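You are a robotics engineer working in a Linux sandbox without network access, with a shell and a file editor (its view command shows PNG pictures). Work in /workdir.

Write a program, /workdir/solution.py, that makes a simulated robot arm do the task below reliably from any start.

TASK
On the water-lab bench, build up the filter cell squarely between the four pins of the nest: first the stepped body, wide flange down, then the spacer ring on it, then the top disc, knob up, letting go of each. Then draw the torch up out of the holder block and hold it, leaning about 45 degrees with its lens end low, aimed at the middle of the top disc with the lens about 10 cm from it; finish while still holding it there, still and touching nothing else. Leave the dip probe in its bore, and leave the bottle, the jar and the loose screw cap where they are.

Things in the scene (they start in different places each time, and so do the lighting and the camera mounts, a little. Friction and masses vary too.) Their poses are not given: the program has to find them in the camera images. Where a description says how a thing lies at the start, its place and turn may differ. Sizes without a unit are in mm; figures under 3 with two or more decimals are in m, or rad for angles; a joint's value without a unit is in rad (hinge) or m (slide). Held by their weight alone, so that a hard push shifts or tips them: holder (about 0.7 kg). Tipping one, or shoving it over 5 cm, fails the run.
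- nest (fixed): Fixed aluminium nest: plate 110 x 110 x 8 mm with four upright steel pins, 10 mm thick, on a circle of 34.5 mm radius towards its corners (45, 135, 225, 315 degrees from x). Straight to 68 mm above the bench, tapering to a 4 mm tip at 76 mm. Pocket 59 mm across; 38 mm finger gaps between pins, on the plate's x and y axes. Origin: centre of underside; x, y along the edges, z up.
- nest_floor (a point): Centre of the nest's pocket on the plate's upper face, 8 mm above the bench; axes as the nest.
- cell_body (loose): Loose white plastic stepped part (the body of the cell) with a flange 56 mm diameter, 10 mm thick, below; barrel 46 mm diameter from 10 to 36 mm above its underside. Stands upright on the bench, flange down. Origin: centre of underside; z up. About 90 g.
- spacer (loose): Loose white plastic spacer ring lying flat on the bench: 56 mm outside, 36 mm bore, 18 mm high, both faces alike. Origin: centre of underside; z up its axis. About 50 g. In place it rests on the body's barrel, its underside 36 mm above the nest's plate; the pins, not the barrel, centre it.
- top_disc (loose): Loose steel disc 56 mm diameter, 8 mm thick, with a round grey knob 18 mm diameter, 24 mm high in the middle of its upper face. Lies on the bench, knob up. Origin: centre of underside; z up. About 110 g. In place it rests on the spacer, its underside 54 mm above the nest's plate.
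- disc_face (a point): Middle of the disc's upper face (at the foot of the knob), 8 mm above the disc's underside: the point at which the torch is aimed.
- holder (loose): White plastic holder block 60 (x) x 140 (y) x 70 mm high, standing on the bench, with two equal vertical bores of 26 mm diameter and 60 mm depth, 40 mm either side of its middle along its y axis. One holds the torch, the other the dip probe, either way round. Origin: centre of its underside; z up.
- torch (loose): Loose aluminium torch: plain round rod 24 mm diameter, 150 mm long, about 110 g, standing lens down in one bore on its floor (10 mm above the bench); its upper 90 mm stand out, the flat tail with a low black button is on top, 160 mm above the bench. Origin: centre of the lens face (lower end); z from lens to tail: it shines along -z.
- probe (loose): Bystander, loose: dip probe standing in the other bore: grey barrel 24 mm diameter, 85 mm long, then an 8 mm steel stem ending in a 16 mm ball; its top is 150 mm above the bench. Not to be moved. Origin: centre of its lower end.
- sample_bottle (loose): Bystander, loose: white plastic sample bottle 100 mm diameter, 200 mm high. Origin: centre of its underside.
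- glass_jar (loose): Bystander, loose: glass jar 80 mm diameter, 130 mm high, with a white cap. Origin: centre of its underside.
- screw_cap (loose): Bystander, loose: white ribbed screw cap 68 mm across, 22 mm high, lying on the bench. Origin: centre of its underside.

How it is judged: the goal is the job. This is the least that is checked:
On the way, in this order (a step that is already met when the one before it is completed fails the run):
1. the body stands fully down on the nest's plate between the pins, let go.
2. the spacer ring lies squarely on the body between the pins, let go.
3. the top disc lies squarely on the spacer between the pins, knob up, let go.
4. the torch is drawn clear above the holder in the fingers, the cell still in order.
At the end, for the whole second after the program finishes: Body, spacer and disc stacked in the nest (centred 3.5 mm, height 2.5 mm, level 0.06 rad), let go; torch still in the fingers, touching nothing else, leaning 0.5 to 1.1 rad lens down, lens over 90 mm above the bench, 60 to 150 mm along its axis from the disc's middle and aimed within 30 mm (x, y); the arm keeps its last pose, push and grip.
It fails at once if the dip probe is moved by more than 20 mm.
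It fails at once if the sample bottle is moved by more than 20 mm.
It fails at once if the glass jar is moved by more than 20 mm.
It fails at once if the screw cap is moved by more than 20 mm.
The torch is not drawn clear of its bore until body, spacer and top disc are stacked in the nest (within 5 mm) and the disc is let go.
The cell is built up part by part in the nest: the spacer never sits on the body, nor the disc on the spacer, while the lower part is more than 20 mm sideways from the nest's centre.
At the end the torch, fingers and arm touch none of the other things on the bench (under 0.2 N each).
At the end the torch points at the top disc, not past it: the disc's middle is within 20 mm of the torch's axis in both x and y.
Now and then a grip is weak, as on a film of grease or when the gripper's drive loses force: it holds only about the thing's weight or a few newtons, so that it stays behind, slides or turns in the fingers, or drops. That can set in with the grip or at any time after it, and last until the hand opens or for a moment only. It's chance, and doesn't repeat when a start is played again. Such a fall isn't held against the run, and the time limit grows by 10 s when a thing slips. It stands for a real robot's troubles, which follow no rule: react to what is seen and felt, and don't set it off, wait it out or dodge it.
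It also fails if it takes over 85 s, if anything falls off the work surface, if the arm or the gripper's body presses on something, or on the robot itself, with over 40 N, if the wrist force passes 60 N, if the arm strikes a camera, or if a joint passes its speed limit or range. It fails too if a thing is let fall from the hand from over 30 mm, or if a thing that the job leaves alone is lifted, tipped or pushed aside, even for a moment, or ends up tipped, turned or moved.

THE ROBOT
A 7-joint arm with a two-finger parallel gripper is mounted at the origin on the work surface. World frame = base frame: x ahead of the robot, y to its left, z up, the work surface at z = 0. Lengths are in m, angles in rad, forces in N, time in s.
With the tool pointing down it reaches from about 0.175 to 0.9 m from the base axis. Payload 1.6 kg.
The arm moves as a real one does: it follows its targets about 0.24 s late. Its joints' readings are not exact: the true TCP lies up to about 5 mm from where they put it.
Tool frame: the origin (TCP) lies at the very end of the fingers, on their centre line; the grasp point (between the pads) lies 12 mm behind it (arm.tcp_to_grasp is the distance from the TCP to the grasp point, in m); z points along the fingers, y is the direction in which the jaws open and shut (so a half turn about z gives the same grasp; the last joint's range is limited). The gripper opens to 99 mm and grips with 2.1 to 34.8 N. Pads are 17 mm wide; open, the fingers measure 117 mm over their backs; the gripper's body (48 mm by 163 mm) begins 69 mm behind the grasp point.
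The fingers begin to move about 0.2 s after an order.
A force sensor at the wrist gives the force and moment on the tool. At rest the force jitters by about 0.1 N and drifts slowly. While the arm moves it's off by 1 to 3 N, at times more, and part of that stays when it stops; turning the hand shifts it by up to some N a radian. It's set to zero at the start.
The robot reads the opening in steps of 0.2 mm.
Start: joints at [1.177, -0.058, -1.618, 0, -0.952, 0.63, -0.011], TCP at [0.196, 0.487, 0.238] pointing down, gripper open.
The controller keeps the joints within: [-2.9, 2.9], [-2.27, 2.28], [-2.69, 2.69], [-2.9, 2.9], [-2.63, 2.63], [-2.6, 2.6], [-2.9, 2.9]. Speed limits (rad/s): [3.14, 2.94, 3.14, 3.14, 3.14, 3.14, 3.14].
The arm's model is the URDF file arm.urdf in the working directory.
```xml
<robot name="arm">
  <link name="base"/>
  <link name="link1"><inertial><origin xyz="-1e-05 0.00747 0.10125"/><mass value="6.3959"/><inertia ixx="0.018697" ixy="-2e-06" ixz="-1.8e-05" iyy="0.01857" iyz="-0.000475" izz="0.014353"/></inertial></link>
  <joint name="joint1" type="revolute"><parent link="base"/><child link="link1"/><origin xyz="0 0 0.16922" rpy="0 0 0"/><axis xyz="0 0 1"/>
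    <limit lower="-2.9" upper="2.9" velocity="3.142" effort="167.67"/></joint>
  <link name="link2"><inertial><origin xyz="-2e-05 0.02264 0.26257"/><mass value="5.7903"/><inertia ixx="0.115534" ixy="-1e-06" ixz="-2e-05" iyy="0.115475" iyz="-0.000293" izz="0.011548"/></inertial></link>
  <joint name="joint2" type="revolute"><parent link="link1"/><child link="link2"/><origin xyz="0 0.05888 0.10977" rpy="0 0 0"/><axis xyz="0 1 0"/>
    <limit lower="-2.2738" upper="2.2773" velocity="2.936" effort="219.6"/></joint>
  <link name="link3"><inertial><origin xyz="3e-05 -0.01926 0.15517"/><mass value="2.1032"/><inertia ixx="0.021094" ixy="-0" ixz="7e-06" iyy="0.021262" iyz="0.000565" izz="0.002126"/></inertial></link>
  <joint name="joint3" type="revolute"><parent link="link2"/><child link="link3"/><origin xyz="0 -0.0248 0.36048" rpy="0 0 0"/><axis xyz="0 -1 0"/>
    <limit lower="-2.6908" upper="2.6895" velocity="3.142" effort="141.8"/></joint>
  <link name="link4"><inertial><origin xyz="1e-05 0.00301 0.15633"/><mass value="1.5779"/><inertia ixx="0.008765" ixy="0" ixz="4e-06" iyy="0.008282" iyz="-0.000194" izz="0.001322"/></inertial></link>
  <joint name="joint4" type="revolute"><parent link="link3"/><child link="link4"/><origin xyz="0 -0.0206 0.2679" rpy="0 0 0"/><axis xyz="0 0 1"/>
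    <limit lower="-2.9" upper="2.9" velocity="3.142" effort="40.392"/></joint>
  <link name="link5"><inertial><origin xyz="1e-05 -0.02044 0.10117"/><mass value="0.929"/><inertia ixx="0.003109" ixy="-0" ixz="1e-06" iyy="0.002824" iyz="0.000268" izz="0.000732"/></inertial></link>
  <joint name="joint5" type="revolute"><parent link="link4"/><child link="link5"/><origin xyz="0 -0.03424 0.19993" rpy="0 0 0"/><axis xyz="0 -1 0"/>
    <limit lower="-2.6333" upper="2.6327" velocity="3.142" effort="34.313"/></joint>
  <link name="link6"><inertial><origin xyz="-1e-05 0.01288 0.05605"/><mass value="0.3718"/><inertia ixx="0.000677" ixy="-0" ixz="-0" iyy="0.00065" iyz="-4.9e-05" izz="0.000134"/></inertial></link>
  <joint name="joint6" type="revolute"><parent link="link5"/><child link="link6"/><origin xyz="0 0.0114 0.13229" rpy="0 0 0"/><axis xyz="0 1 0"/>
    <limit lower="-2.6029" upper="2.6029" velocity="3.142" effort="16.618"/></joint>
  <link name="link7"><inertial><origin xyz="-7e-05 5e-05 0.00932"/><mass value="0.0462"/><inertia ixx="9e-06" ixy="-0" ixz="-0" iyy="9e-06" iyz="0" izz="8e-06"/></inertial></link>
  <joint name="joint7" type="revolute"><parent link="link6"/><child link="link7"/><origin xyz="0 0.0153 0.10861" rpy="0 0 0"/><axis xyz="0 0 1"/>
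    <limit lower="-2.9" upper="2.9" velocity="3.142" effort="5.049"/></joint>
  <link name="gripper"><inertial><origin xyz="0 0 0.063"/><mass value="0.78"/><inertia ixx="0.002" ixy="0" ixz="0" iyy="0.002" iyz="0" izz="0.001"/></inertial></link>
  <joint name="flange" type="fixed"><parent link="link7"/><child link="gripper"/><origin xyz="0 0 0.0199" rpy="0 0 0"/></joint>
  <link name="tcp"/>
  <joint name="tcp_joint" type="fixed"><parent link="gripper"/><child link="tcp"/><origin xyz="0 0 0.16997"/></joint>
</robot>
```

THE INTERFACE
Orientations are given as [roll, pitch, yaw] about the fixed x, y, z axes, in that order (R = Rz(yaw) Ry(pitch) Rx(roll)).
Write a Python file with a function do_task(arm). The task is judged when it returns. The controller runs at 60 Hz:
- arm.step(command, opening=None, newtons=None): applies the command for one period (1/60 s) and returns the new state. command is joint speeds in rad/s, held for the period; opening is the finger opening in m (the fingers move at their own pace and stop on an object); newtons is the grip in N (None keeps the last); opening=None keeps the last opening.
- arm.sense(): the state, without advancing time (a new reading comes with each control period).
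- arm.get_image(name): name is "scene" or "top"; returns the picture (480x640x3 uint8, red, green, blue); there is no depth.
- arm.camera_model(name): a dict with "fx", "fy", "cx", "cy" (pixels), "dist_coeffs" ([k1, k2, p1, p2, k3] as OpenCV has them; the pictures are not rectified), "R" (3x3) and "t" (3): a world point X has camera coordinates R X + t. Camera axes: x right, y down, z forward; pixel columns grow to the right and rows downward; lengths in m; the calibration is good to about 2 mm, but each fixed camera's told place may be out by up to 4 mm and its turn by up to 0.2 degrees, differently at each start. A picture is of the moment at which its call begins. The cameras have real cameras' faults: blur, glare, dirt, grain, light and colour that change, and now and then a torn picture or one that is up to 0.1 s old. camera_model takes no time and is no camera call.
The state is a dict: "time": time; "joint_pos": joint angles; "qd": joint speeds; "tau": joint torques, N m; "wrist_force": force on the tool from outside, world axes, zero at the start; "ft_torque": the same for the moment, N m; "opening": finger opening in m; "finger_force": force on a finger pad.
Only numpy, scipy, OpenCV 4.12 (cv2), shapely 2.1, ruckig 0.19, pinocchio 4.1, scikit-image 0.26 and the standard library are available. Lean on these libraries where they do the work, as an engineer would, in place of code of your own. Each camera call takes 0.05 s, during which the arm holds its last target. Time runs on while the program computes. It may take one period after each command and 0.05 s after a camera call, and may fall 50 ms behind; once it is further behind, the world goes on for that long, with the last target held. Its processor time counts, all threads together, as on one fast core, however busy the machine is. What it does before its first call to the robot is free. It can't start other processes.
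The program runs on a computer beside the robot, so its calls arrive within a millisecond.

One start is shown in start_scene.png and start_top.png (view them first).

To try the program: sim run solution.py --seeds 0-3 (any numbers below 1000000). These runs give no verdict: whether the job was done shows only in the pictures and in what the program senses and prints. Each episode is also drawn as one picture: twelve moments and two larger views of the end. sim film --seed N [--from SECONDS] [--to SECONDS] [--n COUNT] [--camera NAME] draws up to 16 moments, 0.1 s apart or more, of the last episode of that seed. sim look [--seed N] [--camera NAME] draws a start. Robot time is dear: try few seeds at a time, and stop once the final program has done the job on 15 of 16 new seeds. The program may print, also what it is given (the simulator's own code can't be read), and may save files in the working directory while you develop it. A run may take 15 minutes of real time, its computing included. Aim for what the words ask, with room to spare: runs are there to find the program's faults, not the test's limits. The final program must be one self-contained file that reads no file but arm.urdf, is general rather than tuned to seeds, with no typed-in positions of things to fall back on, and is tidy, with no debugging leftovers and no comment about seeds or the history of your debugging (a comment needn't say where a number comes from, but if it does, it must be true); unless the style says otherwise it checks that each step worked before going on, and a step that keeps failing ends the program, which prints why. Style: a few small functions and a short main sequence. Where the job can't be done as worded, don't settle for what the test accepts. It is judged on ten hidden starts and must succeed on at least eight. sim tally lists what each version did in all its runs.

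View /workdir/start_scene.png

View /workdir/start_top.png

```bash
cd /workdir; ls -la; cat arm.urdf | head -50; sim --help; nproc; python3 --version
```

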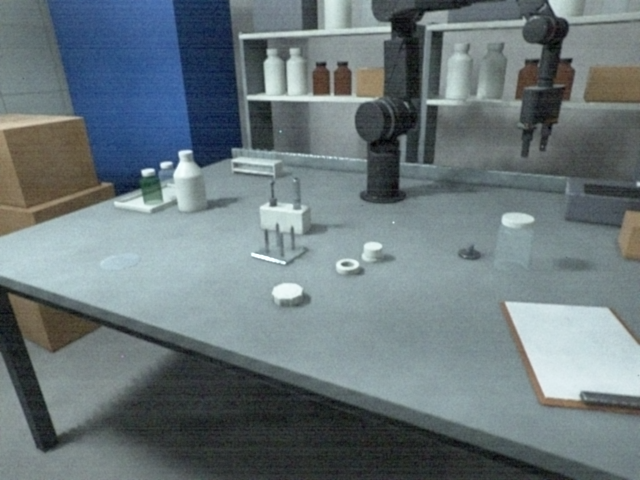

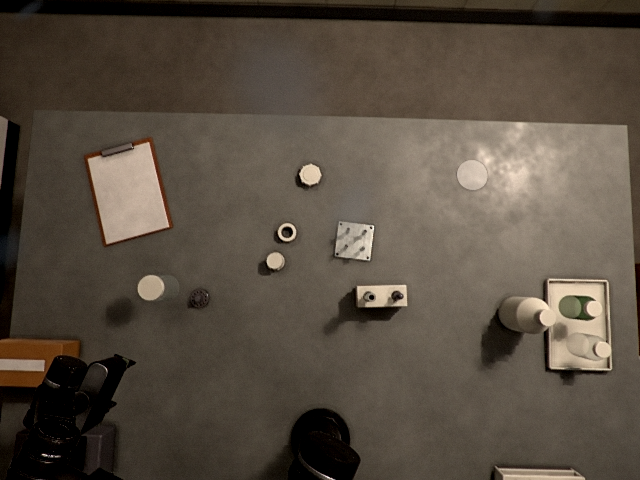

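```text
total 812
drwxr-xr-x  3 agent agent   4096 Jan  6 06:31 .
drwxr-xr-x 23 root  root    4096 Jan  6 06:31 ..
-rw-r--r--  1 agent agent   3472 Jan  1  1970 arm.urdf
drwxr-xr-x  2 agent agent   4096 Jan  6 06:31 pics
-rw-r--r--  1 agent agent 394484 Jan  1  1970 start_scene.png
-rw-r--r--  1 agent agent 414491 Jan  1  1970 start_top.png
<robot name="arm">
  <link name="base"/>
  <link name="link1"><inertial><origin xyz="-1e-05 0.00747 0.10125"/><mass value="6.3959"/><inertia ixx="0.018697" ixy="-2e-06" ixz="-1.8e-05" iyy="0.01857" iyz="-0.000475" izz="0.014353"/></inertial></link>
  <joint name="joint1" type="revolute"><parent link="base"/><child link="link1"/><origin xyz="0 0 0.16922" rpy="0 0 0"/><axis xyz="0 0 1"/>
    <limit lower="-2.9" upper="2.9" velocity="3.142" effort="167.67"/></joint>
  <link name="link2"><inertial><origin xyz="-2e-05 0.02264 0.26257"/><mass value="5.7903"/><inertia ixx="0.115534" ixy="-1e-06" ixz="-2e-05" iyy="0.115475" iyz="-0.000293" izz="0.011548"/></inertial></link>
  <joint name="joint2" type="revolute"><parent link="link1"/><child link="link2"/><origin xyz="0 0.05888 0.10977" rpy="0 0 0"/><axis xyz="0 1 0"/>
    <limit lower="-2.2738" upper="2.2773" velocity="2.936" effort="219.6"/></joint>
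  <link name="link3"><inertial><origin xyz="3e-05 -0.01926 0.15517"/><mass value="2.1032"/><inertia ixx="0.021094" ixy="-0" ixz="7e-06" iyy="0.021262" iyz="0.000565" izz="0.002126"/></inertial></link>
  <joint name="joint3" type="revolute"><parent link="link2"/><child link="link3"/><origin xyz="0 -0.0248 0.36048" rpy="0 0 0"/><axis xyz="0 -1 0"/>
    <limit lower="-2.6908" upper="2.6895" velocity="3.142" effort="141.8"/></joint>
  <link name="link4"><inertial><origin xyz="1e-05 0.00301 0.15633"/><mass value="1.5779"/><inertia ixx="0.008765" ixy="0" ixz="4e-06" iyy="0.008282" iyz="-0.000194" izz="0.001322"/></inertial></link>
  <joint name="joint4" type="revolute"><parent link="link3"/><child link="link4"/><origin xyz="0 -0.0206 0.2679" rpy="0 0 0"/><axis xyz="0 0 1"/>
    <limit lower="-2.9" upper="2.9" velocity="3.142" effort="40.392"/></joint>
  <link name="link5"><inertial><origin xyz="1e-05 -0.02044 0.10117"/><mass value="0.929"/><inertia ixx="0.003109" ixy="-0" ixz="1e-06" iyy="0.002824" iyz="0.000268" izz="0.000732"/></inertial></link>
  <joint name="joint5" type="revolute"><parent link="link4"/><child link="link5"/><origin xyz="0 -0.03424 0.19993" rpy="0 0 0"/><axis xyz="0 -1 0"/>
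    <limit lower="-2.6333" upper="2.6327" velocity="3.142" effort="34.313"/></joint>
  <link name="link6"><inertial><origin xyz="-1e-05 0.01288 0.05605"/><mass value="0.3718"/><inertia ixx="0.000677" ixy="-0" ixz="-0" iyy="0.00065" iyz="-4.9e-05" izz="0.000134"/></inertial></link>
  <joint name="joint6" type="revolute"><parent link="link5"/><child link="link6"/><origin xyz="0 0.0114 0.13229" rpy="0 0 0"/><axis xyz="0 1 0"/>
    <limit lower="-2.6029" upper="2.6029" velocity="3.142" effort="16.618"/></joint>
  <link name="link7"><inertial><origin xyz="-7e-05 5e-05 0.00932"/><mass value="0.0462"/><inertia ixx="9e-06" ixy="-0" ixz="-0" iyy="9e-06" iyz="0" izz="8e-06"/></inertial></link>
  <joint name="joint7" type="revolute"><parent link="link6"/><child link="link7"/><origin xyz="0 0.0153 0.10861" rpy="0 0 0"/><axis xyz="0 0 1"/>
    <limit lower="-2.9" upper="2.9" velocity="3.142" effort="5.049"/></joint>
  <link name="gripper"><inertial><origin xyz="0 0 0.063"/><mass value="0.78"/><inertia ixx="0.002" ixy="0" ixz="0" iyy="0.002" iyz="0" izz="0.001"/></inertial></link>
  <joint name="flange" type="fixed"><parent link="link7"/><child link="gripper"/><origin xyz="0 0 0.0199" rpy="0 0 0"/></joint>
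  <link name="tcp"/>
  <joint name="tcp_joint" type="fixed"><parent link="gripper"/><child link="tcp"/><origin xyz="0 0 0.16997"/></joint>
</robot>usage: sim [-h] {run,look,film,tally} ...

positional arguments:
  {run,look,film,tally}

options:
  -h, --help            show this help message and exit
4
Python 3.13.15
```

```bash
cd /workdir; sim run --help; sim look --help; sim film --help; sim tally; ls pics; for s in 1 2 3; do sim look --seed $s; done; ls -la pics .
```

```text
usage: sim run [-h] [--seeds SEEDS] [--film] program

positional arguments:
  program

options:
  -h, --help     show this help message and exit
  --seeds SEEDS
  --film
usage: sim look [-h] [--seed SEED] [--camera CAMERA]

options:
  -h, --help       show this help message and exit
  --seed SEED
  --camera CAMERA
usage: sim film [-h] [--seed SEED] [--from START] [--to STOP] [--n N]
                [--camera CAMERA]

options:
  -h, --help       show this help message and exit
  --seed SEED
  --from START
  --to STOP
  --n N
  --camera CAMERA
no runs yet
picture: /workdir/pics/look_1.png
picture: /workdir/pics/look_2.png
picture: /workdir/pics/look_3.png
.:
total 812
drwxr-xr-x  3 agent agent   4096 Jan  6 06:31 .
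drwxr-xr-x 23 root  root    4096 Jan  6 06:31 ..
-rw-r--r--  1 agent agent   3472 Jan  1  1970 arm.urdf
drwxr-xr-x  2 agent agent   4096 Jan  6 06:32 pics
-rw-r--r--  1 agent agent 394484 Jan  1  1970 start_scene.png
-rw-r--r--  1 agent agent 414491 Jan  1  1970 start_top.png

pics:
total 896
drwxr-xr-x 2 agent agent   4096 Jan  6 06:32 .
drwxr-xr-x 3 agent agent   4096 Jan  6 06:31 ..
-rw-r--r-- 1 agent agent 299791 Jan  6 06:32 look_1.png
-rw-r--r-- 1 agent agent 300105 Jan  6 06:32 look_2.png
-rw-r--r-- 1 agent agent 301852 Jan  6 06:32 look_3.png
```

View /workdir/pics/look_1.png

View /workdir/pics/look_2.png

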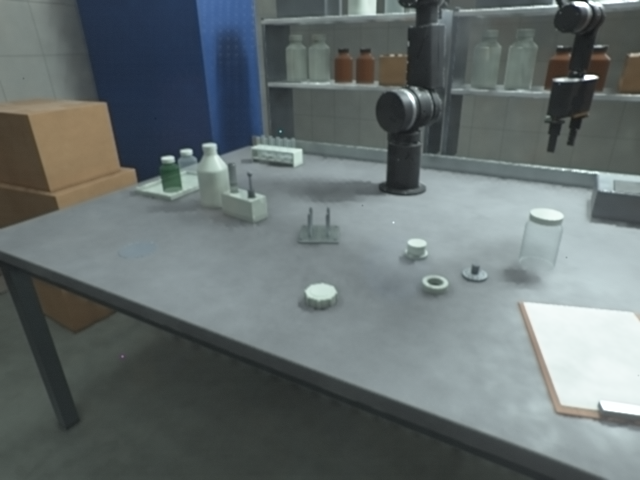

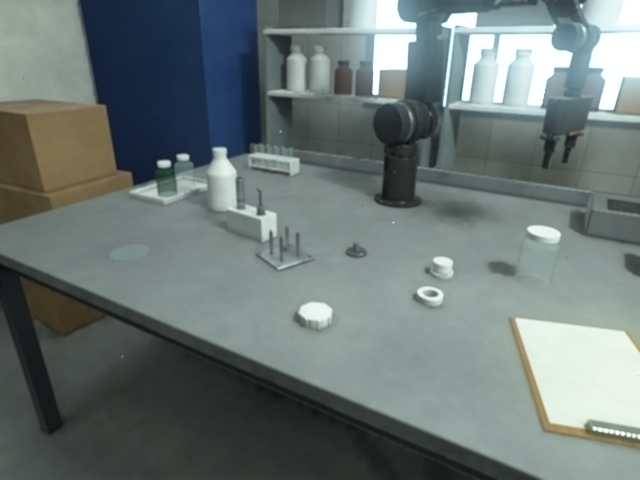

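```bash
cd /workdir; mkdir -p data; cat > cap.py <<'E'
import numpy as np, pickle, time, os, glob
def do_task(arm):
    d={'cam':{n:arm.camera_model(n) for n in('top','scene')},'top':[],'scene':[]}
    s=arm.sense(); print(s, arm.tcp_to_grasp, [a for a in dir(arm) if not a.startswith('_')])
    for i in range(6):
        for n in('top','scene'):
            d[n].append(arm.get_image(n))
    print(arm.sense()['time'], d['cam'])
    k=len(glob.glob('/workdir/data/cap_*.pkl'))
    pickle.dump(d,open('/workdir/data/cap_%.3f_%.5f.pkl'%(time.time(),d['cam']['top']['t'][0]),'wb'))
E
time sim run cap.py --seeds 0-3; ls data pics
```

```text
seed 0: ran (1.9 s)
  peaks (forces smoothed over 0.04 s; joint_speed as a share of its limit): {'wrist_N': 0.01, 'joint_speed': 0.0}
  printed:
    {'time': 0.0, 'joint_pos': array([ 1.17668652e+00, -5.75976211e-02, -1.61769292e+00,  6.74565962e-05,
           -9.51946180e-01,  6.29768705e-01, -1.12747677e-02]), 'qd': array([-0.00088074, -0.00040816, -0.00065474, -0.00016857,  0.00015066,
            0.00150225,  0.00023777]), 'tau': array([-8.92776015e-03, -2.05565636e+01,  2.23322864e+01, -5.60442048e-01,
            1.46544712e+00,  8.26205693e-03,  8.99336878e-03]), 'wrist_force': array([0., 0., 0.]), 'ft_torque': array([-0.00141999, -0.0009185 , -0.0021359 ]), 'finger_force': 0.0, 'opening': 0.099051} 0.0115 ['IKError', 'camera_model', 'get_image', 'sense', 'step', 'tcp_to_grasp']
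    0.6 {'top': {'fx': 432.1133333333333, 'fy': 431.56666666666666, 'cx': 324.15333333333336, 'cy': 239.78666666666666, 'dist_coeffs': array([-0.0562 ,  0.06441,  0.0006 ,  0.00081, -0.02084]), 'R': array([[ 1.24913594e-02, -9.99921977e-01, -7.82986409e-05],
           [-9.94522318e-01, -1.24157783e-02, -1.03784425e-01],
           [ 1.03775356e-01,  1.37427830e-03, -9.94599812e-01]]), 't': array([-0.01831918,  0.56261225,  1.23976405])}, 'scene': {'fx': 439.52, 'fy': 439.52, 'cx': 319.5, 'cy': 239.5, 'dist_coeffs': array([-0.05,  0.06,  0.  ,  0.  ,  0.  ]), 'R': array([[-0.47172612,  0.88171895,  0.00679451],
           [ 0.35486817,  0.19689994, -0.91394693],
           [-0.80718217, -0.42872148, -0.40577684]]), 't': array([ 0.27570586, -0.1650669 ,  1.60897575])}}
seed 1: ran (1.9 s)
  peaks (forces smoothed over 0.04 s; joint_speed as a share of its limit): {'wrist_N': 0.01, 'joint_speed': 0.0}
  printed:
    {'time': 0.0, 'joint_pos': array([ 1.17670273e+00, -5.75827700e-02, -1.61771552e+00,  5.13263107e-05,
           -9.51941602e-01,  6.29811568e-01, -1.13067980e-02]), 'qd': array([-7.49079483e-04, -7.37890107e-05,  1.06305821e-03,  6.10343702e-04,
            2.63677545e-04,  8.18817791e-04,  4.95716357e-04]), 'tau': array([-7.62026912e-03, -2.05468347e+01,  2.23369635e+01, -5.48860791e-01,
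            1.47411356e+00,  1.19986649e-02,  8.84103919e-03]), 'wrist_force': array([0., 0., 0.]), 'ft_torque': array([ 0.00210772, -0.00482237,  0.00142675]), 'finger_force': 0.0, 'opening': 0.099051} 0.0115 ['IKError', 'camera_model', 'get_image', 'sense', 'step', 'tcp_to_grasp']
    0.6 {'top': {'fx': 432.1133333333333, 'fy': 431.56666666666666, 'cx': 324.15333333333336, 'cy': 239.78666666666666, 'dist_coeffs': array([-0.0562 ,  0.06441,  0.0006 ,  0.00081, -0.02084]), 'R': array([[ 0.01419105, -0.99959884,  0.02451071],
           [-0.99415098, -0.01672995, -0.10669554],
           [ 0.1070628 , -0.02285322, -0.99398958]]), 't': array([-0.03051136,  0.56654811,  1.22107692])}, 'scene': {'fx': 439.52, 'fy': 439.52, 'cx': 319.5, 'cy': 239.5, 'dist_coeffs': array([-0.05,  0.06,  0.  ,  0.  ,  0.  ]), 'R': array([[-0.49297985,  0.86981471, -0.01982996],
           [ 0.37552456,  0.19216365, -0.90667218],
           [-0.7848262 , -0.45441775, -0.4213696 ]]), 't': array([ 0.30060686, -0.19262368,  1.59287335])}}
seed 2: ran (1.9 s)
  peaks (forces smoothed over 0.04 s; joint_speed as a share of its limit): {'wrist_N': 0.01, 'joint_speed': 0.0}
  printed:
    {'time': 0.0, 'joint_pos': array([ 1.17672454e+00, -5.75822154e-02, -1.61770509e+00,  6.59454375e-05,
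           -9.51959232e-01,  6.29824569e-01, -1.12959984e-02]), 'qd': array([ 0.00058089,  0.00028545,  0.00063051, -0.00082496,  0.00015253,
            0.00035941,  0.0002174 ]), 'tau': array([-9.10327458e-03, -2.05557648e+01,  2.23224227e+01, -5.60548168e-01,
            1.46811247e+00,  8.92234862e-03, -1.53005587e-03]), 'wrist_force': array([0., 0., 0.]), 'ft_torque': array([ 0.00053082,  0.00276934, -0.00150828]), 'finger_force': 0.0, 'opening': 0.099051} 0.0115 ['IKError', 'camera_model', 'get_image', 'sense', 'step', 'tcp_to_grasp']
    0.6 {'top': {'fx': 432.1133333333333, 'fy': 431.56666666666666, 'cx': 324.15333333333336, 'cy': 239.78666666666666, 'dist_coeffs': array([-0.0562 ,  0.06441,  0.0006 ,  0.00081, -0.02084]), 'R': array([[ 2.66638756e-03, -9.99612168e-01, -2.77201017e-02],
           [-9.94975550e-01,  1.22341678e-04, -1.00118127e-01],
           [ 1.00082689e-01,  2.78477772e-02, -9.94589341e-01]]), 't': array([0.01336061, 0.55439316, 1.22469662])}, 'scene': {'fx': 439.52, 'fy': 439.52, 'cx': 319.5, 'cy': 239.5, 'dist_coeffs': array([-0.05,  0.06,  0.  ,  0.  ,  0.  ]), 'R': array([[-0.49657777,  0.86782981,  0.01679112],
           [ 0.3364153 ,  0.21025968, -0.91794096],
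           [-0.80014703, -0.45018029, -0.39636151]]), 't': array([ 0.27968528, -0.14137897,  1.59231439])}}
seed 3: ran (1.9 s)
  peaks (forces smoothed over 0.04 s; joint_speed as a share of its limit): {'wrist_N': 0.01, 'joint_speed': 0.0}
  printed:
    {'time': 0.0, 'joint_pos': array([ 1.17670882e+00, -5.75851311e-02, -1.61772128e+00,  6.41038557e-05,
           -9.51919792e-01,  6.29803029e-01, -1.12908885e-02]), 'qd': array([ 1.10912006e-04,  4.63146312e-04, -8.67473598e-05, -6.15329020e-04,
           -2.83681547e-04, -4.12447325e-04,  9.99827168e-05]), 'tau': array([ 7.74170959e-04, -2.05516101e+01,  2.23275021e+01, -5.69433181e-01,
            1.46785954e+00,  1.45692898e-02,  1.08715179e-02]), 'wrist_force': array([0., 0., 0.]), 'ft_torque': array([-0.00140278, -0.00195012, -0.00298207]), 'finger_force': 0.0, 'opening': 0.099051} 0.0115 ['IKError', 'camera_model', 'get_image', 'sense', 'step', 'tcp_to_grasp']
    0.6 {'top': {'fx': 432.1133333333333, 'fy': 431.56666666666666, 'cx': 324.15333333333336, 'cy': 239.78666666666666, 'dist_coeffs': array([-0.0562 ,  0.06441,  0.0006 ,  0.00081, -0.02084]), 'R': array([[ 0.01484659, -0.99987517, -0.00540646],
           [-0.99767408, -0.01445372, -0.0666147 ],
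           [ 0.06652824,  0.00638289, -0.99776413]]), 't': array([-0.02418816,  0.54380375,  1.27403127])}, 'scene': {'fx': 439.52, 'fy': 439.52, 'cx': 319.5, 'cy': 239.5, 'dist_coeffs': array([-0.05,  0.06,  0.  ,  0.  ,  0.  ]), 'R': array([[-0.50046122,  0.8657511 , -0.00368789],
           [ 0.33420299,  0.18925832, -0.92330366],
           [-0.7986532 , -0.46331018, -0.38405305]]), 't': array([ 0.30533628, -0.12974894,  1.60359739])}}
4 run
data:
cap_1799217182.445_-0.02419.pkl
cap_1799217183.276_0.01336.pkl
cap_1799217183.758_-0.03051.pkl
cap_1799217185.581_-0.01832.pkl

pics:
look_1.png
look_2.png
look_3.png

real	0m16.917s
user	0m0.047s
sys	0m0.008s
```

```bash
cd /workdir; sed -i 's/^    s=arm.sense.*$//; s/^    print(arm.sense.*$/    print(d["cam"]["top"]["t"][0])/' cap.py; sim run cap.py --seeds 4-19 | grep -v peaks | tr '\n' ' ' | sed 's/seed/\nseed/g' | tee caplog.txt
cat > ren.py <<'E'
import re,glob,os
m={0:-0.01832,1:-0.03051,2:0.01336,3:-0.02419}
for l in open('caplog.txt'):
    r=re.match(r'seed (\d+).*printed:\s+(\S+)',l)
    if r: m[int(r[1])]=float(r[2])
for s,v in m.items():
    for f in glob.glob('data/cap_*_%.5f.pkl'%v): os.rename(f,'data/s%d.pkl'%s)
E
python3 ren.py; ls data
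```

```text

seed 4: ran (1.9 s)   printed:     -0.0066480764097580775 
seed 5: ran (1.9 s)   printed:     -0.0179673879565081 
seed 6: ran (1.9 s)   printed:     -0.03104159503802303 
seed 7: ran (1.9 s)   printed:     -0.009560330255958942 
seed 8: ran (1.9 s)   printed:     -0.020738395123443096 
seed 9: ran (1.9 s)   printed:     -0.008641741397685058 
seed 10: ran (1.9 s)   printed:     0.03258411464019818 
seed 11: ran (1.9 s)   printed:     0.008814869379702292 
seed 12: ran (1.9 s)   printed:     -0.005103713837136762 
seed 13: ran (1.9 s)   printed:     0.010764703698672573 
seed 14: ran (1.9 s)   printed:     0.005568672292251143 
seed 15: ran (1.9 s)   printed:     0.002581521477364713 
seed 16: ran (1.9 s)   printed:     0.007676396783863715 
seed 17: ran (1.9 s)   printed:     -0.024614828672530908 
seed 18: ran (1.9 s)   printed:     -0.0034211766383616866 
seed 19: ran (1.9 s)   printed:     -0.01886493567673996 16 run s0.pkl
s1.pkl
s10.pkl
s11.pkl
s12.pkl
s13.pkl
s14.pkl
s15.pkl
s16.pkl
s17.pkl
s18.pkl
s19.pkl
s2.pkl
s3.pkl
s4.pkl
s5.pkl
s6.pkl
s7.pkl
s8.pkl
s9.pkl
```

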